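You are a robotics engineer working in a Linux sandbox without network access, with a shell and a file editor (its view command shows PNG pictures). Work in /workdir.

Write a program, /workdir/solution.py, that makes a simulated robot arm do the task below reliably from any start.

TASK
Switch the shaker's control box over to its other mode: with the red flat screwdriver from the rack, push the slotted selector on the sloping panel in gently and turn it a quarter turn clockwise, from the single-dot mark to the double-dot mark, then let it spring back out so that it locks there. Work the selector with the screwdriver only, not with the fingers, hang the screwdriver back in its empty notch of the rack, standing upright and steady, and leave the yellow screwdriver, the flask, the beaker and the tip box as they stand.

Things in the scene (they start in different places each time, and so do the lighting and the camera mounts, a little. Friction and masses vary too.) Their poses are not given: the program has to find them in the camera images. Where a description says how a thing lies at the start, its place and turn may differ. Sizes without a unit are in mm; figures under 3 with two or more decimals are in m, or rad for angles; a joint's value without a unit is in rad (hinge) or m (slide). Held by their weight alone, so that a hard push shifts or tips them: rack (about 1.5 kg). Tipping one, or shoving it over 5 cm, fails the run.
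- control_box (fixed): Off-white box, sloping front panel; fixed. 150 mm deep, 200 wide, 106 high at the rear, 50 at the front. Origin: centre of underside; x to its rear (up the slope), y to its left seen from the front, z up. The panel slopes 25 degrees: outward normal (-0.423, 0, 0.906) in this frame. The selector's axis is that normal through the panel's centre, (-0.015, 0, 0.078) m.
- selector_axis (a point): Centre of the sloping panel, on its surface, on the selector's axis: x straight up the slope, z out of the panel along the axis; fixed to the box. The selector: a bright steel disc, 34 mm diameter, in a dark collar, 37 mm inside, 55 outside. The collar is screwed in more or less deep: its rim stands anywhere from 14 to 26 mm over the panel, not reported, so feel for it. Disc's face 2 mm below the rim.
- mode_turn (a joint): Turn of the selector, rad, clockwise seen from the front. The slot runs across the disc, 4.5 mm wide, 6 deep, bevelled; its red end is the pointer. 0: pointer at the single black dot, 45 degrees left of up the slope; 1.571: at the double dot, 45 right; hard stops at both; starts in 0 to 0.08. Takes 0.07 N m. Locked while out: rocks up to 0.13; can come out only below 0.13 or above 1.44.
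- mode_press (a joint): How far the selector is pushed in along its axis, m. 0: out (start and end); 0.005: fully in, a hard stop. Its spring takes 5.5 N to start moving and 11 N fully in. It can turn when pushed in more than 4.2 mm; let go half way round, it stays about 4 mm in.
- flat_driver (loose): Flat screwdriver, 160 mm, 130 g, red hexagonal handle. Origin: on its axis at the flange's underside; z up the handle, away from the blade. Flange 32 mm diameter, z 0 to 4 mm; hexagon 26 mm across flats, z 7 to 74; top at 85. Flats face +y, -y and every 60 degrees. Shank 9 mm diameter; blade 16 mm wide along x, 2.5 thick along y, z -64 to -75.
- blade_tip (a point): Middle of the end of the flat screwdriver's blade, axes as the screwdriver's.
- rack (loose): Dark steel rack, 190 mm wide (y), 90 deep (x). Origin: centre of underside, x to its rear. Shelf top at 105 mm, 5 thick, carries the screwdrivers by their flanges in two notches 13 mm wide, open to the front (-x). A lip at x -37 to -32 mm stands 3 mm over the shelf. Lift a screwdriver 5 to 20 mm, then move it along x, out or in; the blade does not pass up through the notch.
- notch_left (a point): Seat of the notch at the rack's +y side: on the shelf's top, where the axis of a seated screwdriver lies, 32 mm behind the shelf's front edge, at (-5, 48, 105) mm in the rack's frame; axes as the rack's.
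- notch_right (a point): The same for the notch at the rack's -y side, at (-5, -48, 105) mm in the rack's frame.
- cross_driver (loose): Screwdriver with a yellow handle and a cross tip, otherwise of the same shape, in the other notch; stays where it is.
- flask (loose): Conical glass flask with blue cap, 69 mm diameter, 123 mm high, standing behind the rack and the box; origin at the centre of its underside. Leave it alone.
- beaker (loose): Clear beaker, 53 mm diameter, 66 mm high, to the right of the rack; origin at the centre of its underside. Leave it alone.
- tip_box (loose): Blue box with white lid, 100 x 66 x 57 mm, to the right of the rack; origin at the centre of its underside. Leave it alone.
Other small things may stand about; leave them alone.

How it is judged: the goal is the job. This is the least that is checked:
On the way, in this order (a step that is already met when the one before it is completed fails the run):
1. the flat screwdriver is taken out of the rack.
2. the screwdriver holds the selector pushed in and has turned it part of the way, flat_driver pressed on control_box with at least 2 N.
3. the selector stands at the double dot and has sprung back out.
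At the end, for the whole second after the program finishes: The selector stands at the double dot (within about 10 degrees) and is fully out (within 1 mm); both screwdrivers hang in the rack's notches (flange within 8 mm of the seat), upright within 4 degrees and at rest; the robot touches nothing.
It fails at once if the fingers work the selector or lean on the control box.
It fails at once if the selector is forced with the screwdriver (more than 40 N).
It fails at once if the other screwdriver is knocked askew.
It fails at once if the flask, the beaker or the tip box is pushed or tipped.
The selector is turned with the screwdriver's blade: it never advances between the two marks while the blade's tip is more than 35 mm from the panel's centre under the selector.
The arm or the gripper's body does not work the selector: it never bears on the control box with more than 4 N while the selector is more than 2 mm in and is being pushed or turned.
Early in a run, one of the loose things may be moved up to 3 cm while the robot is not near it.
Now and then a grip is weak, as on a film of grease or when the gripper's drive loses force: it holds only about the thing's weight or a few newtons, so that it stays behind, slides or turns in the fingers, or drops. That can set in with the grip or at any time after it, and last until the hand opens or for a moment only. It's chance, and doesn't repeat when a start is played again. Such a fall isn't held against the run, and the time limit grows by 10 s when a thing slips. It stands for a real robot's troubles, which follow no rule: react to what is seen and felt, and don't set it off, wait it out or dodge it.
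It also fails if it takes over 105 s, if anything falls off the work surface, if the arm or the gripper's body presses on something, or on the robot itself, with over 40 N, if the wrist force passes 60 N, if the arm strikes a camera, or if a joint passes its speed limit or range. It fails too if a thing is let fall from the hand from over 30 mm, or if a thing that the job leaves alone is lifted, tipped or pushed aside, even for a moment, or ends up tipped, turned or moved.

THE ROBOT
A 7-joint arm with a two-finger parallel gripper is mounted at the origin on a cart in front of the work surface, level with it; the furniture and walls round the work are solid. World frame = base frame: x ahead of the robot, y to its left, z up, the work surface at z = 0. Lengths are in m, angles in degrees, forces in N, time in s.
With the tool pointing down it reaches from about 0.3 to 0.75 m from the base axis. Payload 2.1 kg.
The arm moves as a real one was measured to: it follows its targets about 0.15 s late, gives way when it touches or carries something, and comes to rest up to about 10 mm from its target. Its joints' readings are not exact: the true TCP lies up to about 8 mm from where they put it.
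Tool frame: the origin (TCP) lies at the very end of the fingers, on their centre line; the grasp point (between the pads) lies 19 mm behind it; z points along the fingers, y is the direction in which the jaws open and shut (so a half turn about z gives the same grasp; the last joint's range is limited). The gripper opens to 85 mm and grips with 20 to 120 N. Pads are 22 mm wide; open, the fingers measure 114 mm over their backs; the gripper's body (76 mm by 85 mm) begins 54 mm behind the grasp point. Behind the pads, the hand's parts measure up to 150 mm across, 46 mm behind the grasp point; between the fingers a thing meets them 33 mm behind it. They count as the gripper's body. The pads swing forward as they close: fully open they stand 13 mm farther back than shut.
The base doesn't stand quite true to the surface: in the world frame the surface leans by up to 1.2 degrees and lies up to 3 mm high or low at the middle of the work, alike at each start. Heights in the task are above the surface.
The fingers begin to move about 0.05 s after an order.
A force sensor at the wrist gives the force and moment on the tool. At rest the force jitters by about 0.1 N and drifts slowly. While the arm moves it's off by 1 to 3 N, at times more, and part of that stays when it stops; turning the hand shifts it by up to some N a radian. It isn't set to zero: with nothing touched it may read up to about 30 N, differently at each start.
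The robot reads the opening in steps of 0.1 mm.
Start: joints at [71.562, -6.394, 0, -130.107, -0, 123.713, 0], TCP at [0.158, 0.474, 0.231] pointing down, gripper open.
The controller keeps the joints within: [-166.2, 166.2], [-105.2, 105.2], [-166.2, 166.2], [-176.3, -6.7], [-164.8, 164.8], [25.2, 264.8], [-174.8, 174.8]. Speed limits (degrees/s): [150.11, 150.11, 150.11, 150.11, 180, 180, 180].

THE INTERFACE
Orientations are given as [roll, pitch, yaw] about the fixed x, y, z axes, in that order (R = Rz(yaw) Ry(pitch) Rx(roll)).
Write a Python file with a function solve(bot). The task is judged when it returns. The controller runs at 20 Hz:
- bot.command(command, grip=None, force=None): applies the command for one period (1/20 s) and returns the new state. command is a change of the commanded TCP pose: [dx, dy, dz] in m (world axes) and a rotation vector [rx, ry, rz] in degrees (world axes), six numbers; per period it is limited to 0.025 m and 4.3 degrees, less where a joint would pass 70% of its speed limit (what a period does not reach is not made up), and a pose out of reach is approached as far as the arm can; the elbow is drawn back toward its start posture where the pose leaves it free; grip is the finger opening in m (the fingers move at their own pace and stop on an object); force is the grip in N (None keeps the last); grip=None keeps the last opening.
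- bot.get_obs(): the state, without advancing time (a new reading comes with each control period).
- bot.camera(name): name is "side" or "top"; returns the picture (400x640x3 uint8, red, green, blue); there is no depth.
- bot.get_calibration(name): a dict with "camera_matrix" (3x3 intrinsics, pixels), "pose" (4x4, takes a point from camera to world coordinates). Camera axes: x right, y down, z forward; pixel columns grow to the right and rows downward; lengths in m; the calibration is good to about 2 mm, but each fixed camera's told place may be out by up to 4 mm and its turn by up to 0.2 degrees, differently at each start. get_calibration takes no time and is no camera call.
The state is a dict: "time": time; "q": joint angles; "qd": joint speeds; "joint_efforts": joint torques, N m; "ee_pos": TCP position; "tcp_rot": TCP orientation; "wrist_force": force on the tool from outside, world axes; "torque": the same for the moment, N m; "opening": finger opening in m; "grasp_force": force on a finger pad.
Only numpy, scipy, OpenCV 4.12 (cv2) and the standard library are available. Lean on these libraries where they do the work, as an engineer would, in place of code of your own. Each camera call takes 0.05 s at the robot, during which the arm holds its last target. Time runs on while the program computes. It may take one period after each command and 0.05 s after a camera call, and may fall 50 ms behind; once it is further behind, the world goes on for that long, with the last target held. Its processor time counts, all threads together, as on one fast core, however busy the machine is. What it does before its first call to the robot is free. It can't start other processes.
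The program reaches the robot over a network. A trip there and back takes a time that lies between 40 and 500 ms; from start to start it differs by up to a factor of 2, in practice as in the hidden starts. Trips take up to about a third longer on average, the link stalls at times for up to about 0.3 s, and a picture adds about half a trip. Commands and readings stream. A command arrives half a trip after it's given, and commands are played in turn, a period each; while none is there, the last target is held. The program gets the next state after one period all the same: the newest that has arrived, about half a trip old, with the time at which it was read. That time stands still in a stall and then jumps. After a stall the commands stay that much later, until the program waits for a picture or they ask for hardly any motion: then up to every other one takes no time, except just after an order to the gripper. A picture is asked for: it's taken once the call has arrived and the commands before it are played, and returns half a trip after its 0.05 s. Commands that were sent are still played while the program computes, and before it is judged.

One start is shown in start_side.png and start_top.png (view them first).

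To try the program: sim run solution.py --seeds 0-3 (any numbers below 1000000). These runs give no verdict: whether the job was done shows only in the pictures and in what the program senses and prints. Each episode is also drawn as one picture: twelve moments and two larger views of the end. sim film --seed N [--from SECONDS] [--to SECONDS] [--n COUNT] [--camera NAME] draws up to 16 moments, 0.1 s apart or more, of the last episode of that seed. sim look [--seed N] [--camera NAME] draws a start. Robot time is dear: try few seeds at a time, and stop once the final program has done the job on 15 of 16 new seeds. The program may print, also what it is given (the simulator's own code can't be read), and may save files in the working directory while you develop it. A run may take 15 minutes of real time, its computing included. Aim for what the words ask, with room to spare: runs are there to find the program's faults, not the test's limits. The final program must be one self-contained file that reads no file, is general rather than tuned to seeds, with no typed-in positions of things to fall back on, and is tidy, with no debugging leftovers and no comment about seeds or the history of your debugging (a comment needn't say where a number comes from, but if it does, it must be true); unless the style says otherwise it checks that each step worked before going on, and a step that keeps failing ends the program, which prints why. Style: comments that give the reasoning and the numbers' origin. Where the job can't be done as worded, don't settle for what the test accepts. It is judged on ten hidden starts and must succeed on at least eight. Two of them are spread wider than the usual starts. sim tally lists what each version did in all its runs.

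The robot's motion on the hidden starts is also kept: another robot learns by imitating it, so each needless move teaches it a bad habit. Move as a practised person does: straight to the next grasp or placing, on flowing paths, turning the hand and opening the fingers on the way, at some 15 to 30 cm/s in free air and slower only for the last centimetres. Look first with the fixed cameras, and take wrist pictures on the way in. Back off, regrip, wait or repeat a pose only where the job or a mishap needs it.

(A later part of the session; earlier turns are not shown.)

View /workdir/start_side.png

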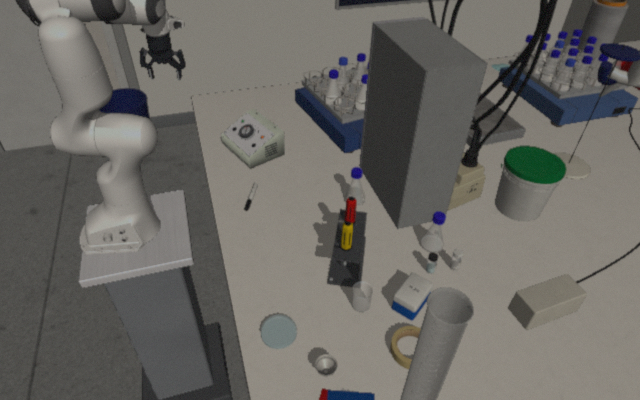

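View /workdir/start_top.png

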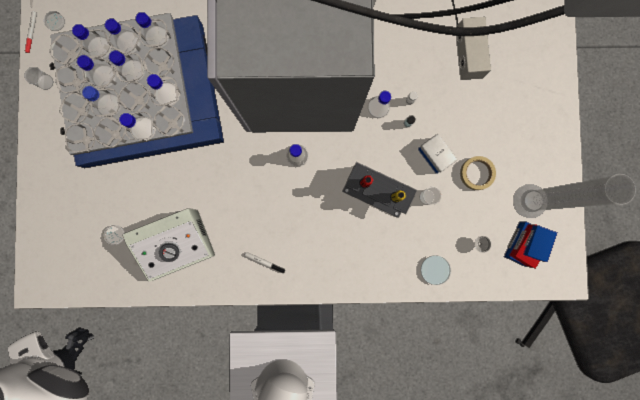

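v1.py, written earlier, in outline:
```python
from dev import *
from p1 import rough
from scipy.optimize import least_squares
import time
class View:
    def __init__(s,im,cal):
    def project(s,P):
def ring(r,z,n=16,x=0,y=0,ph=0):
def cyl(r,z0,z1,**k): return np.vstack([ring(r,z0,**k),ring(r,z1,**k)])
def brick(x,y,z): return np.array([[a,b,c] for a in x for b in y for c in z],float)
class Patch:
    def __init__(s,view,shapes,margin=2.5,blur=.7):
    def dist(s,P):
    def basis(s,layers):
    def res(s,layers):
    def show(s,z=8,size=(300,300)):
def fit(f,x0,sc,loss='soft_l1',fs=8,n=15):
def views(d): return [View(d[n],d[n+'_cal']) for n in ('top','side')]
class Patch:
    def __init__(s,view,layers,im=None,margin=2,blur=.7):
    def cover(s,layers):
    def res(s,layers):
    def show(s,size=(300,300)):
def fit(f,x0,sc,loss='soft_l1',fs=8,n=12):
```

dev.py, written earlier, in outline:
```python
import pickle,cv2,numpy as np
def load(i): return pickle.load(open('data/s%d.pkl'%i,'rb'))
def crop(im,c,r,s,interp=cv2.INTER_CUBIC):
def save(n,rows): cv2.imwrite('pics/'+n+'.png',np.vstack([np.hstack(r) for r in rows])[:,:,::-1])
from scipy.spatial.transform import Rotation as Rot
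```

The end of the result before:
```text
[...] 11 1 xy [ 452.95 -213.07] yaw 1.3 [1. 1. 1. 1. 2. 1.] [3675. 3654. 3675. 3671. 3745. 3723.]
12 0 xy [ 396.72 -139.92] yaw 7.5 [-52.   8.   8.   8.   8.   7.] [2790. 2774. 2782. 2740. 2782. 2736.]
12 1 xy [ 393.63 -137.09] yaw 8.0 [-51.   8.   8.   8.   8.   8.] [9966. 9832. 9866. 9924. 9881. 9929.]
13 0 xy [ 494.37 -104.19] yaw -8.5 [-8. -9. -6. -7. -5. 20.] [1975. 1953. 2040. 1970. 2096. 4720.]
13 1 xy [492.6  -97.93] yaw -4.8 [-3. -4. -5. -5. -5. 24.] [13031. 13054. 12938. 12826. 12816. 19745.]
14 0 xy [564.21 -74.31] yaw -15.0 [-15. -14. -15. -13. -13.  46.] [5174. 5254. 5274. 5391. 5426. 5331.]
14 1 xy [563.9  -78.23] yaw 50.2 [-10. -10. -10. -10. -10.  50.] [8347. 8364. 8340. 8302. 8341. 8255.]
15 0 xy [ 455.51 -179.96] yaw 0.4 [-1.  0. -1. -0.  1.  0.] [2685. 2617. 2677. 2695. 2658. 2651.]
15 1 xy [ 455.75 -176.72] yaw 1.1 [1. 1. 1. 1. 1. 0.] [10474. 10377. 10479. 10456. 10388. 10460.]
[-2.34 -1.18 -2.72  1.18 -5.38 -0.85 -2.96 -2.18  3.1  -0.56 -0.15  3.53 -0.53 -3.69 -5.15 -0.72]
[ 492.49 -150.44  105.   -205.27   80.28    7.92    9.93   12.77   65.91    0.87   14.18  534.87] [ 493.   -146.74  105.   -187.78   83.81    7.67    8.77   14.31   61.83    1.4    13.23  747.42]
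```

```bash
cd /workdir; cat > c4.py <<'E'
from v1 import *
def box(p):
    x,y,z,yaw,h,turn,lx,ly,lz,lr,kx,ky,kh,kr,z0,ro,ri,rd,sw=p[:19]
    R=Rot.from_euler('ZY',[yaw,-np.radians(25)]).as_matrix(); S=Rot.from_euler('z',np.pi/4-turn).as_matrix()
    L=[[ring(lr,lz,x=lx,y=ly,n=10)],[ring(lr,lz,x=lx,y=-ly,n=10)],[ring(kr,kh,x=kx,y=ky,n=10),ring(kr,kh,x=kx,y=-ky,n=10)],[cyl(ro,z0,h,n=20)],[ring(ro,h,20)],[ring(rd,h-.002,20)],[brick((.009,.016),(-.007,.007),(h-.002,))@S.T],[brick((-.017,.017),(-sw,sw),(h-.002,))@S.T]]
    return [[q@R.T+[x,y,z] for q in l] for l in L]
def rack(p,red):
    x,y,yaw,f,b,w,bf,bb,bw,bz=p[:10]
    R=Rot.from_euler('z',yaw).as_matrix()
    L=[[brick((bf,bb),(-bw,bw),(0,bz)),brick((b-.005,b),(-bw,bw),(0,.105))],[brick((f,b),(-w,w),(.1,.105))],[cyl(.015,.105,.185,x=-.005,y=red*.048)],[cyl(.015,.105,.185,x=-.005,y=-red*.048)]]
    return [[q@R.T+[x,y,0] for q in l] for l in L]
X=[];Z=[];rows=[]
for i in range(16):
    d=load(i); V=views(d); G,O=rough(d)[1][0]; v=G-O; yaw=np.arctan2(-v[0],v[1]); c=(G+O)/2-.018*np.array([np.cos(yaw),np.sin(yaw),0])
    p=np.array([c[0],c[1],.078,yaw,.02,.04,.0222,.0653,.005,.006,-.019,.0653,.004,.008,.005,.0275,0,.017,.0025,0,0])
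    for it in range(2):
        P=[Patch(v,box(p),margin=4-2*it,blur=b) for v,b in zip(V,(.55,.75))]
        p0=p.copy(); free=[0,1,3,4,19,20] if it==0 else [0,1,3,4,5,6,7,8,9,10,11,13,14,15,17,18,19,20]
        def f(u):
            q=p0.copy(); q[free]=u; V[1].shift=q[19:]; L=box(q); return np.concatenate([k.res(L) for k in P])
        sc=np.array([.002,.002,.002,.03,.002,.2]+[.002]*13+[.7,.7])
        p[free],cost=fit(f,p[free],sc[free],n=25)
    print(i,p[:19]*1000,p[19:]); X.append(p); V[1].shift=np.zeros(2)
    A,Y=rough(d)[0][0]; red=np.sign((A-Y)[1]); v=(A-Y)*red; ry=np.arctan2(-v[0],v[1]); c=(A+Y)/2
    r=np.array([c[0]+.005,c[1],ry,-.037,.045,.095,-.045,.045,.095,.006])
    for it in range(2):
        P=Patch(V[0],rack(r,red),margin=4-2*it,blur=.55); k=3 if it==0 else 9
        r[:k],_=fit(lambda u:P.res(rack(np.r_[u,r[k:]],red)),r[:k],([.002,.002,.03]+[.002]*7)[:k])
    Z.append(r); print('   rack',r*1000,np.degrees(r[2]-ry).round(1))
    if i<8: rows.append(P.show(size=(450,350)))
print(np.median(X,0)*1000,np.std(X,0)*1000,np.median(Z,0)*1000,sep='\n'); save('z',[rows[2*i]+rows[2*i+1] for i in range(4)])
E
OMP_NUM_THREADS=1 python3 c4.py; python3 - <<'E'
from dev import *
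for f in ('45989','46215'):
    d=pickle.load(open('data/e1_%s.pkl'%f,'rb'))
    for n,s in(('top',np.s_[120:160,500:560]),('side',np.s_[330:380,520:600])): print([p[n][s].mean().round(1) for p in [d]+d['pics']], np.std(d[n][s]*1.-d['pics'][0][n][s]))
    L=[l for l in d['log'] if l['tag'] in('turn',)]
    R=Rot.from_euler('xyz',[l['tcp_rot'] for l in L],degrees=True)
    print(np.c_[R.inv().apply([l['wrist_force'] for l in L]),R.inv().apply([l['torque'] for l in L])*100][::4])
E
```

View /workdir/pics/z.png

```text
0 [503.86 130.33  78.   213.64  20.36  96.52  22.26  65.59   5.86   6.05 -19.39  65.56   4.     8.34   9.72  28.18   0.    16.53   1.88] [1.99 2.54]
   rack [ 550.48 -164.34 -150.45  -32.57   43.04   98.66  -46.79   49.13   99.23    6.  ] 0.3
1 [ 494.32  161.45   78.   -390.66   19.71   42.86   21.74   65.41    6.53    6.35  -20.05   65.52    4.      8.35    5.77   27.23    0.     16.54    1.82] [-1.53  1.75]
   rack [ 529.76 -187.2    -2.4   -44.03   41.8    97.09  -41.31   73.54  100.68    6.  ] 0.4
2 [423.95 201.78  78.   371.03  21.76  40.86  22.03  65.29   5.04   6.28 -19.3   65.37   4.     8.3    7.86  27.65   0.    16.46   2.53] [0.7  2.06]
   rack [ 499.48 -121.49  -88.42  -43.68   40.56   94.82  -45.23  -13.87   78.19    6.  ] 0.1
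3 [470.85 215.07  78.    80.72  19.97  16.87  21.85  65.01   5.03   6.6  -19.35  65.21   4.     8.18   5.97  27.64   0.    16.2    2.52] [0.09 1.69]
   rack [ 414.11 -207.38 -390.79  -37.44   42.32   95.81  -43.9    35.51   92.02    6.  ] -0.1
4 [493.28 232.83  78.   193.23  23.99  21.82  22.25  65.4    5.08   6.33 -18.53  65.37   4.     8.26   4.29  27.71   0.    16.38   2.4 ] [-1.02  0.45]
   rack [477.62 -73.29  -0.88 -40.94  42.31  97.36 -36.47  45.    34.3    6.  ] 0.3
5 [470.29  95.73  78.    45.24  18.12  11.7   21.59  65.29   5.27   6.57 -19.91  65.33   4.     8.3    6.23  27.36   0.    16.58   2.04] [-0.74  0.53]
   rack [ 523.34 -259.38 -467.66  -33.86   41.98   97.78  -41.33   43.52   98.28    6.  ] 1.3
6 [ 458.66  231.81   78.   -222.58   20.19   35.16   21.89   65.39    5.97    6.35  -19.56   65.42    4.      8.51    8.19   27.76    0.     16.21    2.69] [0.93 0.53]
   rack [ 471.8   -84.53 -297.57  -40.36   43.56   94.78  -52.75   49.37   92.33    6.  ] -0.8
7 [ 525.05  316.13   78.   -143.86   20.9    15.28   22.     65.21    4.76    6.81  -19.16   65.15    4.      8.35    6.77   27.26    0.     16.51    2.38] [-1.13  1.69]
   rack [474.79 -67.5  475.51 -37.1   42.41  94.51 -45.38  39.08  93.98   6.  ] 0.1
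8 [428.73 240.27  78.   254.77  21.3   16.45  22.14  65.17   4.7    6.32 -18.92  65.25   4.     8.06   7.61  28.38   0.    16.67   2.2 ] [-3.29  1.62]
   rack [ 596.89 -192.1   446.63  -33.66   40.69   94.85  -43.89   35.92   94.49    6.  ] 0.5
9 [504.56 294.71  78.   111.14  19.63  46.84  21.86  65.07   4.98   6.61 -19.6   65.19   4.     8.37   6.    27.32   0.    16.46   2.16] [1.04 2.64]
   rack [ 625.9  -292.63 -237.53  -35.4    40.91   94.56  -42.82   42.81   95.2     6.  ] 0.9
10 [ 460.24  124.63   78.   -243.64   25.72   58.95   21.68   65.21    6.15    6.66  -20.14   65.66    4.      8.75    7.18   27.27    0.     16.73    1.75] [-1.15  0.36]
   rack [ 565.81 -153.9   234.93  -36.65   42.98   97.71  -44.3    48.01   99.13    6.  ] -0.5
11 [478.68 262.8   78.    43.28  20.32  15.95  21.28  65.32   4.5    5.85 -18.67  65.25   4.     8.25   8.43  27.39   0.    16.37   1.98] [1.06 0.14]
   rack [ 412.99 -260.65 -741.13  -44.74   43.04   98.17  -27.33   32.65   88.35    6.  ] 0.0
12 [459.25 156.91  78.   -78.03  17.48  16.62  21.8   65.42   5.69   6.57 -19.77  65.3    4.     8.44   6.55  27.2    0.    16.72   1.95] [-1.66  2.07]
   rack [ 387.23 -184.53 -334.37  -36.33   44.49   98.58  -43.15   42.39   98.4     6.  ] -0.2
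13 [ 534.27  133.66   78.   -207.01   24.71    2.45   22.21   65.35    6.47    6.16  -19.71   65.58    4.      8.49    8.61   27.38    0.     16.71    2.42] [-1.31  1.27]
   rack [ 494.29 -152.35 -113.99  -36.19   42.67   96.16  -43.63   41.2    93.      6.  ] -0.1
14 [491.3  142.98  78.   291.93  16.21  21.08  21.59  65.33   5.26   6.42 -20.25  65.49   4.     8.41   4.89  27.28   0.    16.7    2.47] [0.44 2.65]
   rack [ 570.28 -121.1    20.52  -36.83   51.87   96.81  -43.89   52.35   93.15    6.  ] -0.7
15 [ 489.89  106.66   78.   -235.23   24.72   61.31   21.97   65.53    6.43    6.19  -19.76   65.64    4.      8.45   10.59   27.09    0.     16.56    2.05] [0.07 1.95]
   rack [ 451.01 -225.29 -204.53  -35.76   40.82   98.88  -43.63   35.74   98.02    6.  ] -0.1
[ 484.29  181.62   78.     44.26   20.34   21.45   21.88   65.33    5.26    6.35  -19.58   65.37    4.      8.35    6.97   27.37    0.     16.53    2.18 -334.27 1688.45]
[  29.56   66.15    0.    220.74    2.61   23.62    0.26    0.15    0.65    0.24    0.49    0.16    0.      0.15    1.64    0.35    0.      0.16    0.28 1314.98  823.9 ]
[ 496.88 -174.44 -132.22  -36.74   42.36   96.95  -43.76   42.6    94.23    6.  ]
[np.float64(180.0), np.float64(183.3), np.float64(182.9), np.float64(183.1), np.float64(184.3), np.float64(186.0), np.float64(186.7), np.float64(187.0), np.float64(187.1), np.float64(188.9)] 0.715993654706693
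[np.float64(164.1), np.float64(168.7), np.float64(168.9), np.float64(168.9), np.float64(170.5), np.float64(169.4), np.float64(167.5), np.float64(167.6), np.float64(167.6), np.float64(168.1)] 2.0300314652733835
[[  2.93  -7.96  12.75  64.84 -42.49   4.8 ]
 [  2.86  -7.91  12.83  64.62 -43.27   3.89]
 [  3.07  -7.69  12.77  64.59 -41.98   4.43]
 [  2.69  -7.51  12.5   62.74 -43.93   3.49]
 [  1.47  -7.22  12.96  55.95 -49.93   2.96]
 [  0.54  -7.34  12.91  50.52 -55.49   3.07]
 [ -0.53  -7.47  12.57  37.92 -66.81   1.76]
 [ -1.27  -7.75  12.6   29.32 -70.07   2.2 ]
 [ -2.34  -6.04  13.3   15.69 -74.66   1.07]
 [ -2.88  -5.36  12.76   3.9  -76.78   0.27]
 [ -4.08  -4.02  12.91 -12.27 -78.47  -0.88]
 [ -4.89  -3.15  12.97 -27.15 -74.88  -0.98]
 [ -5.66  -1.83  12.68 -38.18 -70.4   -0.24]
 [ -5.37  -1.41  12.38 -46.32 -65.78  -0.6 ]
 [ -5.44  -0.51  12.92 -49.93 -63.56  -1.11]
 [ -5.26  -0.35  12.77 -52.09 -63.53  -0.43]]
[np.float64(187.1), np.float64(189.4), np.float64(188.9), np.float64(188.9), np.float64(189.3), np.float64(191.6), np.float64(190.2), np.float64(190.3), np.float64(189.9), np.float64(191.6)] 0.7127013469024337
[np.float64(168.0), np.float64(173.7), np.float64(172.7), np.float64(172.7), np.float64(174.2), np.float64(173.5), np.float64(173.5), np.float64(173.4), np.float64(173.7), np.float64(172.8)] 2.0416435372839534
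[[ -6.94   3.29   3.27  44.77 -57.06  10.53]
 [ -6.94   3.23   3.28  45.67 -57.92   9.59]
 [ -7.06   3.31   3.31  44.52 -57.55   9.31]
 [ -7.02   3.33   3.54  42.21 -59.97   9.72]
 [ -7.13   4.22   3.19  37.24 -64.43  10.98]
 [ -5.95   4.56   3.19  30.03 -66.45  12.91]
 [ -5.66   6.04   2.99  18.27 -70.47  14.76]
 [ -4.82   7.46   3.81   6.99 -71.52  15.13]
 [ -2.96   7.63   3.19  -5.33 -71.84  14.37]
 [ -2.6    7.63   3.5  -16.23 -68.43  15.52]
 [ -0.4    7.41   2.73 -28.16 -61.84  14.64]
 [  0.76   7.5    2.64 -37.01 -54.99  14.04]
 [  0.82   7.15   3.43 -41.2  -50.15  12.35]
 [  1.47   7.38   3.28 -47.43 -43.78  13.12]
 [  1.7    6.96   3.34 -48.57 -41.48  12.42]
 [  2.06   6.94   3.16 -48.95 -41.16  12.22]]
```

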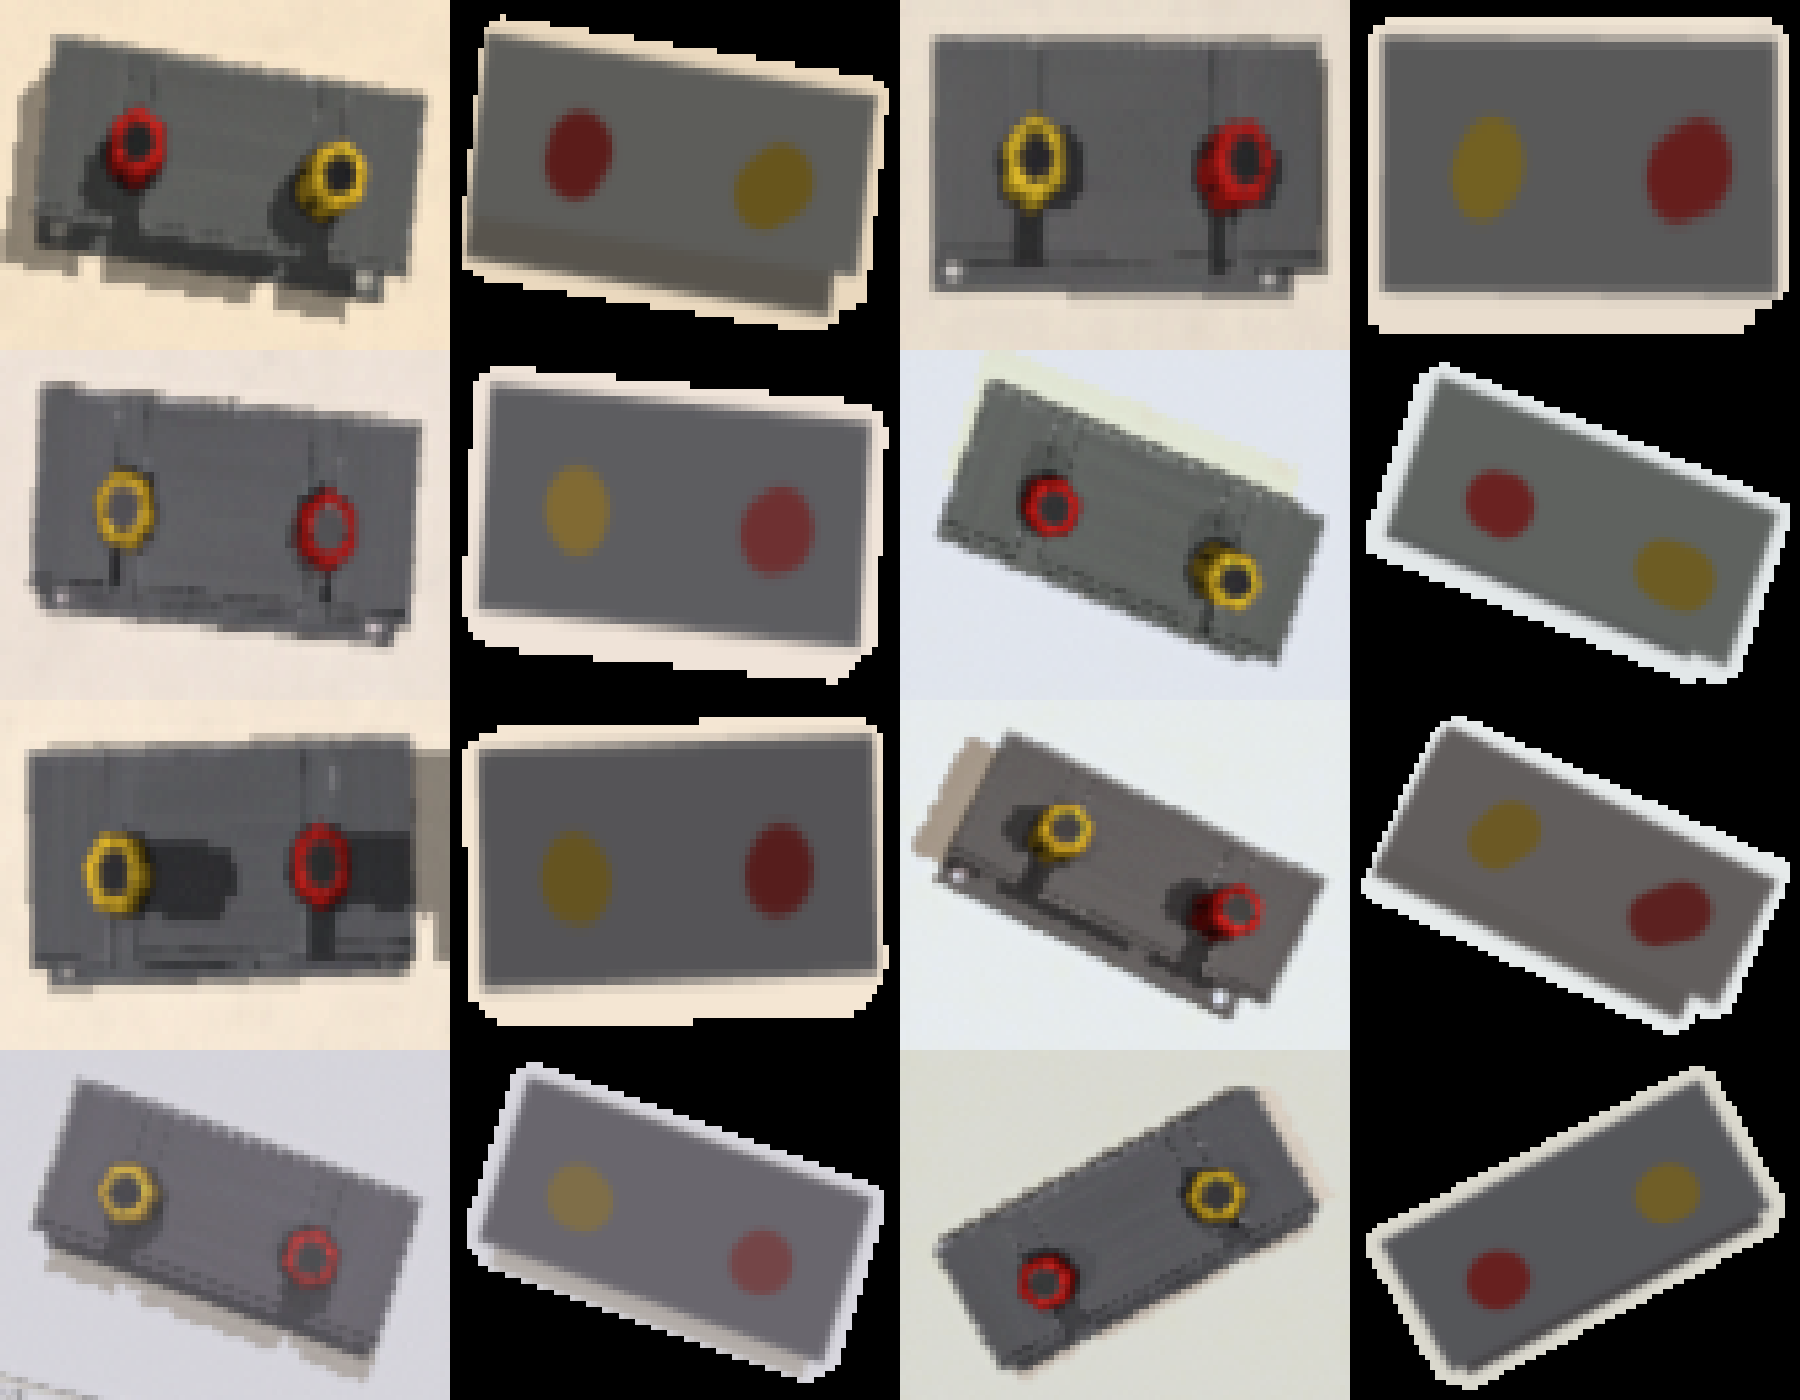

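```bash
cd /workdir; mkdir -p src; cat > src/a_base.py <<'E'
import cv2
import numpy as np
from scipy.interpolate import BSpline
from scipy.optimize import least_squares
from scipy.spatial.transform import Rotation

cv2.setNumThreads(1)  # all threads' time is charged to the robot's clock

X, Y, Z = np.eye(3)
DEG = np.pi / 180
TICK = 0.05

# Sizes from the task's description, in m.
SHELF_Z = 0.105
NOTCH_X, NOTCH_Y = -0.005, 0.048
HANDLE_TOP = 0.085
TIP = np.array([0, 0, -0.075])  # in the screwdriver's frame
PANEL_Z = 0.078
SLOPE = 25 * DEG
SLOT_DEPTH = 0.006


class Failed(Exception):
    """A step that cannot be completed; the message says why."""


def turn_z(angle):
    return Rotation.from_rotvec(angle * Z)


def heading(rot):
    x = rot.apply(X)
    return np.arctan2(x[1], x[0])


def wrap(angle, period):
    return (angle + period / 2) % period - period / 2


# ---------------------------------------------------------------- pictures

class Picture:
    """One picture with its calibration, colour-balanced on the work surface."""

    def __init__(self, bot, name):
        self.name = name
        image = bot.camera(name).astype(np.float32)
        calibration = bot.get_calibration(name)
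        self.matrix = calibration["camera_matrix"]
        self.axes, self.eye = calibration["pose"][:3, :3], calibration["pose"][:3, 3]
        self.shift = np.zeros(2)  # local correction of the calibration, pixels
        self.blur = {"top": 0.55, "side": 0.75}[name]  # pixels, fitted on sample pictures
        # Most of the arm's reach is bare surface, so the median there is the light's colour.
        reach = np.mgrid[0.35:0.7:15j, -0.45:0.45:30j, 0:0:1j].reshape(3, -1).T
        u, v = np.clip(self.project(reach), 0, [639, 399]).astype(int).T
        self.rgb = image * (180 / np.median(image[v, u], axis=0))
        r, g, b = cv2.split(self.rgb)
        # Both are zero on anything grey, whatever its brightness.
        self.red = np.maximum(r - g - np.maximum(g - b, 0), 0)
        self.yellow = np.maximum(np.minimum(r, g) - b, 0)

    def project(self, points):
        local = (points - self.eye) @ self.axes
        return local[..., :2] / local[..., 2:] * np.diag(self.matrix)[:2] + self.matrix[:2, 2] + self.shift

    def at_height(self, pixel, z):
        ray = self.axes @ np.linalg.solve(self.matrix, np.r_[pixel - self.shift, 1])
        return self.eye + ray * (z - self.eye[2]) / ray[2]

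    def blobs(self, mask, z, least, most):
        """Places, at height z, of the mask's blobs of least to most pixels."""
        _, _, stats, centres = cv2.connectedComponentsWithStats(mask.astype(np.uint8))
        return [self.at_height(c, z) for c, s in zip(centres[1:], stats[1:]) if least <= s[4] <= most]


def ring(radius, z, count=16, x=0.0, y=0.0):
    a = np.arange(count) * 2 * np.pi / count
    return np.column_stack([x + radius * np.cos(a), y + radius * np.sin(a), np.full(count, z)])


def prism(radius, z0, z1, count=16, x=0.0, y=0.0):
    return np.vstack([ring(radius, z0, count, x, y), ring(radius, z1, count, x, y)])


def brick(xs, ys, zs):
    return np.array([(x, y, z) for x in xs for y in ys for z in zs], float)


def place(layers, rot, origin):
    matrix = rot.as_matrix().T
    return [[shape @ matrix + origin for shape in layer] for layer in layers]


class Patch:
    """The pixels round a model, for comparing them with a drawing of that model.

    A pixel spans about 3 mm and the slot leaves the blade 1 mm each way, so poses come from
    fitting whole drawings, not from single pixels. A model is a list of layers, back to front;
    a layer is a list of convex shapes of one colour, which is solved for, as the light varies.
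    """

    FINE = 8  # drawing resolution, per pixel

    def __init__(self, picture, layers, margin):
        self.picture = picture
        pixels = picture.project(np.vstack([shape for layer in layers for shape in layer]))
        self.corner = np.clip(pixels.min(0) - margin - 2, 0, [630, 390]).astype(int)
        end = np.clip(pixels.max(0) + margin + 4, self.corner + 10, [640, 400]).astype(int)
        self.window = np.s_[self.corner[1]:end[1], self.corner[0]:end[0]]
        self.size = tuple(end - self.corner)
        disc = cv2.getStructuringElement(cv2.MORPH_ELLIPSE, (2 * margin + 1,) * 2)
        self.mask = np.ones(self.size[::-1], bool)
        covered = (self.cover(layers)[:, 0] < 0.9).reshape(self.mask.shape)
        self.mask = cv2.dilate(covered.astype(np.uint8), disc) > 0

    def read(self, image):
        return image[self.window][self.mask]

    def cover(self, layers):
        """Each pixel's share of the background (column 0) and of each layer."""
        canvas = np.zeros((self.size[1] * self.FINE, self.size[0] * self.FINE), np.uint8)
        hidden = [np.zeros(self.size[::-1], np.uint8)]
        for layer in layers[::-1]:
            for shape in layer:
                outline = (self.picture.project(shape) - self.corner + 0.5) * self.FINE - 0.5
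                cv2.fillConvexPoly(canvas, cv2.convexHull(np.int32(outline * 16)), 255, shift=4)
            hidden.append(cv2.resize(canvas, self.size, interpolation=cv2.INTER_AREA))
        hidden.append(np.full_like(hidden[0], 255))
        shares = np.diff(np.dstack(hidden), axis=2)[..., ::-1] / np.float32(255)
        return cv2.GaussianBlur(shares, (5, 5), self.picture.blur)[self.mask]


def misfit(shares, values):
    """What is left of the pixel values once each layer has its best colour."""
    colours = np.linalg.solve(shares.T @ shares + 0.01 * np.eye(shares.shape[1]), shares.T @ values)
    return (shares @ colours - values).ravel()


def fit(residual, start, steps, rounds=8):
    """Robust least squares; steps are changes that move the drawing by about a quarter pixel."""
    start, steps = np.asarray(start, float), np.asarray(steps, float)
    # The solver's difference step is relative to the variable, so the variables sit near 30.
    result = least_squares(lambda u: residual(start + (u - 30) * steps), np.full(len(start), 30.0),
                           diff_step=1 / 30, loss="soft_l1", f_scale=8, max_nfev=rounds, xtol=1e-3, ftol=2e-3)
    return start + (result.x - 30) * steps, result.cost


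def reconcile(pictures, pixels, guess):
    """The point that the cameras show at these pixels, at about the guess's height.

    Each camera is out by about 1.3 pixels and the leaning surface by about 4 mm. What is left
    over goes into each picture's shift, so that near this point the two cameras agree exactly.
    """
    def residual(point):
        errors = [(p.project(point) - p.shift - uv) / 1.3 for p, uv in zip(pictures, pixels)]
        return np.r_[np.ravel(errors), (point[2] - guess[2]) / 0.004]

    point = least_squares(residual, guess).x
    for picture, uv in zip(pictures, pixels):
        picture.shift = picture.shift + uv - picture.project(point)
    return point


# ---------------------------------------------------------------- the rack and the handles

def handle_model(picture, origin, rot, radius=0.014):
    """Layers: flats, dome, dark stripes and cap. Dome, cap and stripes were measured in pictures."""
    eye = rot.inv().apply(picture.eye - origin)
    stripe = brick([0.013], [-0.0014, 0.0014], [0.015, 0.064])
    stripes = [stripe @ m.T for m in FLATS if eye @ m[:, 0] > 0.013]
    layers = [[prism(radius, 0.007, 0.074, 6), prism(0.013, 0.004, 0.007)],
              [np.vstack([ring(radius, 0.074, 6), ring(0.0095, 0.082)])],
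              stripes + [prism(0.0078, 0.082, HANDLE_TOP)]]
    return place(layers, rot, origin)


FLATS = Rotation.from_euler("z", np.arange(30, 360, 60)[:, None], degrees=True).as_matrix()


def fit_handle(picture, colour, seat, find_turn=False):
    """Origin, at the guess's height, and turn (modulo 60 degrees) of an upright handle."""
    def model(p):
        return handle_model(picture, np.r_[p[:2], seat[2]], turn_z(p[2]), p[3])

    def residual(p):
        return misfit(patch.cover(model(p))[:, 1:3], patch.read(colour))

    radius = {"top": 0.0142, "side": 0.0134}[picture.name]  # as the corners show, blurred
    p = np.r_[seat[:2], 0, radius]
    patch = Patch(picture, model(p), 4)
    p[:2], _ = fit(lambda xy: residual(np.r_[xy, p[2:]]), p[:2], [0.0007] * 2)
    if find_turn:
        patch = Patch(picture, model(p), 2)
        p[2] = min(np.arange(0, 60, 7.5) * DEG, key=lambda a: np.abs(residual(np.r_[p[:2], a, radius])).sum())
        p, _ = fit(residual, p, [0.0007, 0.0007, 3 * DEG, 0.0005])
    return np.r_[p[:2], seat[2]], p[2]


def handle_blobs(picture, colour):
    """Rough seats of the upright handles of one colour."""
    height = {"top": 0.07, "side": 0.047}[picture.name]  # middle of what shows of the handle
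    mask = cv2.morphologyEx((colour > 22).astype(np.uint8), cv2.MORPH_CLOSE, np.ones((5, 5), np.uint8))
    return [p - height * Z for p in picture.blobs(mask, SHELF_Z + height, 40, 450)]


def pair(firsts, seconds, distance, tolerance, what):
    """The two places, one of each list, whose spacing is nearest the given distance."""
    options = [(abs(np.linalg.norm(a - b) - distance), a, b) for a in firsts for b in seconds]
    options = [o for o in options if o[0] < tolerance]
    if not options:
        raise Failed(f"cannot see {what}")
    return min(options, key=lambda o: o[0])[1:]


class Rack:
    """Where the two screwdrivers hang, and how the red one's hexagon is turned."""

    def __init__(self, top, side):
        red, yellow = pair(handle_blobs(top, top.red), handle_blobs(top, top.yellow),
                           2 * NOTCH_Y, 0.012, "the two screwdrivers in the rack")
        red, turn_top = fit_handle(top, top.red, red, True)
        yellow, _ = fit_handle(top, top.yellow, yellow)
        red_side, turn_side = fit_handle(side, side.red, red, True)
        self.hexagon = turn_top + wrap(turn_side - turn_top, 60 * DEG) / 2
        pixels = [top.project(red), side.project(red_side)]
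        self.seat = reconcile((top, side), pixels, red)
        self.other = yellow + self.seat - red
        self.shifts = {"top": top.shift, "side": side.shift}

    @property
    def inward(self):
        """The rack's x axis: square to the line of the seats, away from the robot."""
        x = np.cross(self.seat - self.other, Z)
        return x * np.sign(x @ self.seat) / np.linalg.norm(x)


# ---------------------------------------------------------------- the selector

def panel_rotation(yaw):
    return Rotation.from_euler("ZY", [yaw, -SLOPE])


def panel_model(centre, yaw, rim, turn):
    """Lamps, buttons, collar, disc, pointer and slot; the trimmings were measured in pictures."""
    slot = turn_z(45 * DEG - turn).as_matrix().T
    face = [rim - 0.002]
    layers = [[ring(0.0063, 0.0053, 10, 0.0219, 0.0653)],
              [ring(0.0063, 0.0053, 10, 0.0219, -0.0653)],
              [ring(0.0083, 0.004, 10, -0.0196, y) for y in (0.0653, -0.0653)],
              [prism(0.0275, 0.007, rim, 20)],
              [ring(0.0275, rim, 20)],
              [ring(0.0166, face[0], 20)],
              [brick([0.009, 0.016], [-0.007, 0.007], face) @ slot],
              [brick([-0.017, 0.017], [-0.00225, 0.00225], face) @ slot]]
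    return place(layers, panel_rotation(yaw), centre)


class Selector:
    """The selector's axis, the height of its rim over the panel and its turn."""

    def __init__(self, top, side):
        r, g, b = cv2.split(top.rgb)
        green, orange = pair(top.blobs(g - np.maximum(r, b) > 14, 0.092, 3, 45),
                             top.blobs((r - b > 50) & (r - g > 25) & (g - b > 8), 0.092, 3, 45),
                             0.1306, 0.008, "the control box's two lamps")
        across = green - orange
        yaw = np.arctan2(-across[0], across[1])
        centre = (green + orange) / 2 - panel_rotation(yaw).apply([0.0219, 0, 0.0053])

        def residual(p):
            side.shift = p[5:]
            layers = panel_model(np.r_[p[:2], PANEL_Z], *p[2:5])
            return np.concatenate([misfit(k.cover(layers), k.read(k.picture.rgb)) for k in patches])

        p = np.r_[centre[:2], yaw, 0.02, 0.04, side.shift]
        layers = panel_model(np.r_[p[:2], PANEL_Z], *p[2:5])
        patches = [Patch(side, layers, 5)]
        p[5:], _ = fit(lambda shift: residual(np.r_[p[:5], shift]), p[5:], [0.5, 0.5])
        side.shift = p[5:]
        patches = [Patch(top, layers, 2), Patch(side, layers, 2)]
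        p, _ = fit(residual, p, [0.0007, 0.0007, 0.01, 0.001, 0.07, 0.25, 0.25])
        side.shift = p[5:]
        centre = np.r_[p[:2], PANEL_Z]
        self.centre = reconcile((top, side), [top.project(centre), side.project(centre)], centre)
        self.yaw, self.rim, self.turn = p[2:5]
        self.rot = panel_rotation(self.yaw)
        self.axis = self.rot.apply(Z)
        self.shifts = {"top": top.shift, "side": side.shift}
E
cat > src/c_arm.py <<'E'


# ---------------------------------------------------------------- the arm

class Arm:
    """Smooth motion of the hand. Its frame is the tool's turned over: z points up the arm.

    Joint friction leaves the hand some 5 mm and 1 degree off its target, to a side that depends
    on how it came. So the pose sent is the pose wanted plus a trim, learnt from the readings.
    """

    FLIP = Rotation.from_rotvec(np.pi * X)
    DELAY = 7  # periods from a command to the reading that shows it: the arm's lag and a trip
    TURN_RADIUS = 0.22  # m of path that a radian counts for: 0.3 m/s stays under 4.3 degrees a period

    def __init__(self, bot):
        self.bot = bot
        self.states = [bot.get_obs()]
        self.goal, self.goal_rot = self.pos, self.rot
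        self.sent, self.sent_rot = self.pos, self.rot
        self.trim = np.zeros(6)
        self.past = [(self.goal, self.goal_rot, self.trim)] * 12
        self.trimming = True
        self.speed = 0.0
        self.zero = np.zeros(6)

    @property
    def state(self):
        return self.states[-1]

    @property
    def pos(self):
        return self.state["ee_pos"]

    @property
    def rot(self):
        return Rotation.from_euler("xyz", self.state["tcp_rot"], degrees=True) * self.FLIP

    def load(self, count=2):
        """Force and moment on the tool since the last tare, averaged over count readings."""
        return np.mean([np.r_[s["wrist_force"], s["torque"]] for s in self.states[-count:]], axis=0) - self.zero

    def tare(self):
        self.zero = self.zero + self.load(4)

    def error(self, pos, rot):
        return np.r_[pos - self.pos, (rot * self.rot.inv()).as_rotvec()]

    def step(self, pos=None, rot=None, **grip):
        pos = self.goal if pos is None else pos
        rot = self.goal_rot if rot is None else rot
        self.speed = np.linalg.norm(pos - self.goal) / TICK
        self.goal, self.goal_rot = pos, rot
        if self.trimming:
            self.learn_trim()
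        self.past = self.past[1:] + [(pos, rot, self.trim)]
        pos, rot = pos + self.trim[:3], Rotation.from_rotvec(self.trim[3:]) * rot
        change = np.r_[pos - self.sent, (rot * self.sent_rot.inv()).as_rotvec(degrees=True)]
        self.sent, self.sent_rot = pos, rot
        self.states.append(self.bot.command(change, **grip))

    def learn_trim(self):
        # The delay varies with the link, so the reading is compared with the nearest of the goals
        # it may belong to. Trim that is sent but cannot show yet is not asked for a second time.
        past = self.past[:-3]
        errors = np.column_stack([np.array([p[0] for p in past]) - self.pos,
                                  (Rotation.concatenate([p[1] for p in past]) * self.rot.inv()).as_rotvec()])
        error = errors[np.argmin(errors ** 2 @ np.repeat([1, self.TURN_RADIUS ** 2], 3))]
        gain = 0.2 * np.clip(1.2 - self.speed / 0.12, 0, 1)  # at speed the lag hides the friction
        limit = np.repeat([0.014, 3 * DEG], 3)
        self.trim = np.clip(self.trim + gain * (error + self.past[-self.DELAY][2] - self.trim), -limit, limit)

    def path(self, points, speeds, rot=None, turning=(0, 1), end_speed=0.0):
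        """Poses, a period apart, on a curve that rounds off the corners at the given points.

        speeds holds the speed limit towards each point; the hand turns to rot over the part of
        the curve that turning names.
        """
        corners = np.vstack([self.goal, points])
        degree = min(2, len(points))
        knots = np.r_[[0] * degree, np.linspace(0, 1, len(corners) - degree + 1), [1] * degree]
        u = np.linspace(0, 1, 300)
        curve = BSpline(knots, corners, degree)(u)
        limit = BSpline(knots, np.r_[speeds[0], speeds], degree)(u)
        swing = np.zeros(3) if rot is None else (rot * self.goal_rot.inv()).as_rotvec()
        share = np.clip((u - turning[0]) / (turning[1] - turning[0]), 0, 1)
        turns = np.outer(share ** 2 * (3 - 2 * share), swing)
        steps = np.linalg.norm(np.diff(np.c_[curve, turns * self.TURN_RADIUS], axis=0), axis=1) + 1e-9
        along = np.r_[0, np.cumsum(steps)]
        # Speeding up and slowing down at 0.6 m/s2 keeps the force sensor fairly quiet.
        limit[0], limit[-1] = min(limit[0], self.speed), end_speed
        speed = np.sqrt((limit ** 2 + 2 * 0.6 * np.abs(along[:, None] - along)).min(axis=1))
        times = np.r_[0, np.cumsum(2 * steps / (speed[1:] + speed[:-1]))]
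        ticks = np.linspace(0, times[-1], max(2, round(times[-1] / TICK) + 1))[1:]
        table = np.column_stack([np.interp(ticks, times, column) for column in np.c_[curve, turns].T])
        return list(zip(table[:, :3], Rotation.from_rotvec(table[:, 3:]) * self.goal_rot))

    def move(self, *route, stop=lambda: False, grip=None, **options):
        """Follow a path; returns False if stop() cut it short."""
        for pos, rot in self.path(*route, **options):
            self.step(pos, rot, grip=grip)
            if stop():
                return False
        return True

    def settle(self, tolerance, patience=1.2):
        """Hold the goal until the hand has come to it."""
        for _ in range(round(patience / TICK)):
            error = self.error(self.goal, self.goal_rot)
            if np.linalg.norm(error[:3]) < tolerance and np.linalg.norm(error[3:]) < tolerance / 0.1:
                return
            self.step()

    def picture(self, name):
        picture = Picture(self.bot, name)
        self.states.append(self.bot.get_obs())
        self.past = [self.past[-1]] * len(self.past)  # every command sent has been played by now
        self.speed = 0.0
        return picture
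E
cat > src/harness.py <<'E'


# ======== development harness
import pickle as _pk, sys as _sys, time as _time, traceback as _tb, os as _os
class _Bot:
    def __init__(s,b): s.b=b; s.log=[]; s.pics=[]; s.cal={}; s.notes=[]
    def _ctx(s):
        f=_sys._getframe(2); names=[]; arm=None
        while f:
            n=f.f_code.co_name; me=f.f_locals.get('self')
            if isinstance(me,Arm): arm=me
            elif not isinstance(me,(_Bot,Picture)): names.append(n)
            f=f.f_back
        return names[0],arm
    def command(s,c,**k):
        tag,arm=s._ctx(); k=_inject(s,tag,k); o=s.b.command(c,**k)
        s.log.append(dict(o,tag=tag,goal=arm.goal,grot=arm.goal_rot.as_quat(),trim=arm.trim,zero=arm.zero)); return o
    def get_obs(s): return s.b.get_obs()
    def camera(s,n):
        im=s.b.camera(n); s.pics.append(dict(name=n,im=im,obs=s.b.get_obs(),tag=s._ctx()[0])); return im
    def get_calibration(s,n): s.cal[n]=s.b.get_calibration(n); return s.cal[n]
def _inject(s,tag,k): return k
_solve=solve
def solve(bot):
    b=_Bot(bot)
    try: _solve(b)
    except Exception: print(_tb.format_exc())
    finally:
        key='%d'%(b.cal['top']['pose'][0,3]*1e5); print('key',key)
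        _pk.dump(dict(log=b.log,pics=b.pics,cal=b.cal),open('data/%s_%s.pkl'%(_RUN,key),'wb'))
E
cat > src/exp2.py <<'E'
def solve(bot):
    arm=Arm(bot); top,side=arm.picture('top'),arm.picture('side')
    import time; t=time.process_time()
    rack=Rack(top,side); t1=time.process_time(); sel=Selector(top,side); print('cpu',t1-t,time.process_time()-t1)
    sight=rack.seat-side.eye; view=np.arctan2(sight[1],sight[0])
    yaw=view+wrap(rack.hexagon-view,60*DEG); print('yaw',yaw/DEG,'rack',np.arctan2(*rack.inward[1::-1])/DEG,'box',sel.yaw/DEG)
    g=rack.seat+.041*Z; hov=g+.085*Z
    def go():
        mid=(arm.goal+hov)/2; mid[:2]*=1.15; mid[2]=.30
        arm.move([mid,hov+.06*Z,hov],[.3,.3,.12],rot=turn_z(yaw),turning=(0,.8),grip=.06); arm.picture('side')
    def desc(): arm.tare(); arm.move([g],[.1]); arm.settle(.001); arm.tare()
    def close():
        arm.trimming=False
        for i in range(10): arm.step(grip=max(0,.06-.005*(i+1)),force=20)
        for i in range(14):
            f=arm.load()[:3]; arm.step(arm.goal+TICK*.0015*f,grip=0,force=20 if i<8 else 80)
        print('open',arm.state['opening'],arm.load())
    def lift():
        arm.trimming=True; arm.move([arm.goal+.012*Z],[.05]); arm.picture('side'); print(arm.load())
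    def pose(psi,h): return sel.centre+sel.axis*(h+.116), sel.rot*turn_z(psi*DEG)
    def carry():
        p,r=pose(105,.08); o=arm.goal-rack.inward*.06
        arm.move([arm.goal-rack.inward*.03,o,o+.03*Z,np.r_[o[:2],.34],p+.08*sel.axis,p],[.06,.08,.2,.3,.3,.12],rot=r,turning=(.55,.95)); arm.picture('side'); arm.picture('top')
    def look(psi,h):
        p,r=pose(psi,h); arm.move([p],[.2],rot=r); arm.settle(.001,.6); arm.picture('side'); arm.picture('top'); print(psi,arm.state['q'][6])
    go(); desc(); close(); lift(); carry()
    look(105,.05); look(45,.05); look(-15,.05); look(45,.08)
    if arm.state['q'][6]-105>-170: look(150,.05)
E
cat > mk.sh <<'E'
#!/bin/bash
# mk.sh RUN files... -> run.py
r=$1; shift; (cat "$@"; echo "_RUN='$r'"; cat src/harness.py; [ -n "$INJ" ] && cat $INJ) > run.py; true
E
chmod +x mk.sh; ./mk.sh e2 src/a_base.py src/c_arm.py src/exp2.py
cat > t1.py <<'E'
from dev import *
exec(open('src/a_base.py').read())
import time
class B:
    def __init__(s,d): s.d=d
    def camera(s,n): return s.d[n]
    def get_calibration(s,n): return s.d[n+'_cal']
for i in range(16):
    b=B(load(i)); t=time.process_time(); top,side=Picture(b,'top'),Picture(b,'side'); t0=time.process_time(); r=Rack(top,side); t1=time.process_time(); s=Selector(top,side)
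    print(i,r.seat*1e3,'%.1f hex %.1f'%(np.linalg.norm(r.seat-r.other)*1e3,wrap(r.hexagon-np.arctan2(*r.inward[1::-1]),60*DEG)/DEG),s.centre*1e3,np.array([s.yaw/DEG,s.rim*1e3,s.turn]),r.shifts['side'],s.shifts['side'],np.array([t0-t,t1-t0,time.process_time()-t1]))
E
OMP_NUM_THREADS=1 python3 t1.py
```

```text
0 [ 558.7  -120.86  104.86] 96.1 hex 8.3 [506.09 128.09  75.  ] [12.27 20.88  0.09] [ 1.25 -0.04] [1.19 1.49] [0.07 0.23 0.28]
1 [ 524.32 -230.9   106.79] 96.5 hex -24.5 [491.59 161.12  76.03] [-22.37  18.93   0.05] [-0.82 -0.59] [-0.89  1.05] [0.06 0.18 0.3 ]
2 [ 491.4  -166.64  106.43] 96.1 hex 4.3 [424.68 200.41  75.57] [21.23 22.27  0.05] [ 0.25 -0.58] [0.44 1.3 ] [0.02 0.16 0.28]
3 [ 428.3  -160.55  105.63] 96.4 hex -1.9 [470.85 214.04  75.97] [ 4.61 20.32  0.01] [ 0.51 -0.26] [0.08 1.1 ] [0.02 0.16 0.16]
4 [ 473.49 -114.83  107.46] 96.0 hex 1.5 [492.52 233.1   77.45] [11.09 25.13  0.02] [-0.56 -0.99] [-0.63  0.34] [0.02 0.16 0.3 ]
5 [ 497.83 -300.14  108.36] 97.1 hex 14.6 [468.94  95.55  77.4 ] [ 2.59 17.93  0.02] [-0.16 -1.19] [-0.43  0.32] [0.02 0.25 0.22]
6 [ 456.41 -126.25  107.79] 96.2 hex 1.3 [459.8  231.32  77.44] [-12.75  20.11   0.04] [ 0.35 -1.18] [0.56 0.3 ] [0.03 0.18 0.2 ]
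7 [445.49 -24.69 106.23] 95.7 hex 24.3 [523.58 315.68  75.98] [-8.19 21.25  0.02] [-0.76 -0.53] [-0.72  1.14] [0.02 0.19 0.25]
8 [ 611.37 -233.34  107.25] 96.8 hex -14.3 [424.39 240.42  76.15] [14.49 22.65  0.02] [-1.5  -0.71] [-1.97  1.02] [0.02 0.23 0.2 ]
9 [ 613.1  -336.37  106.76] 97.1 hex 19.3 [505.41 293.12  74.8 ] [ 6.28 19.52  0.03] [ 0.56 -0.73] [0.64 1.75] [0.02 0.24 0.24]
10 [ 549.54 -108.09  107.72] 96.1 hex -27.0 [458.23 124.9   77.66] [-13.92  24.87   0.06] [-0.43 -1.12] [-0.65  0.16] [0.02 0.24 0.26]
11 [ 448.09 -220.21  108.81] 96.8 hex 3.3 [480.45 262.43  77.77] [ 2.52 20.91  0.03] [ 1.01 -1.47] [0.64 0.12] [0.02 0.25 0.3 ]
12 [ 395.1  -138.94  105.95] 96.0 hex 8.4 [456.34 156.15  75.68] [-4.4  17.    0.01] [-0.66 -0.36] [-0.97  1.24] [0.02 0.23 0.3 ]
13 [ 493.21 -102.61  106.79] 96.2 hex -6.1 [532.09 133.57  76.7 ] [-11.74  24.16   0.01] [-0.62 -0.71] [-0.79  0.72] [0.03 0.17 0.32]
14 [564.53 -74.84 104.25] 96.2 hex -10.9 [491.2  141.12  74.82] [16.84 15.52  0.01] [0.07 0.32] [0.25 1.62] [0.01 0.2  0.33]
15 [ 455.47 -178.99  106.28] 96.8 hex -0.0 [489.32 105.72  75.93] [-13.34  23.9    0.06] [-0.12 -0.5 ] [-0.01  1.06] [0.03 0.24 0.35]
```

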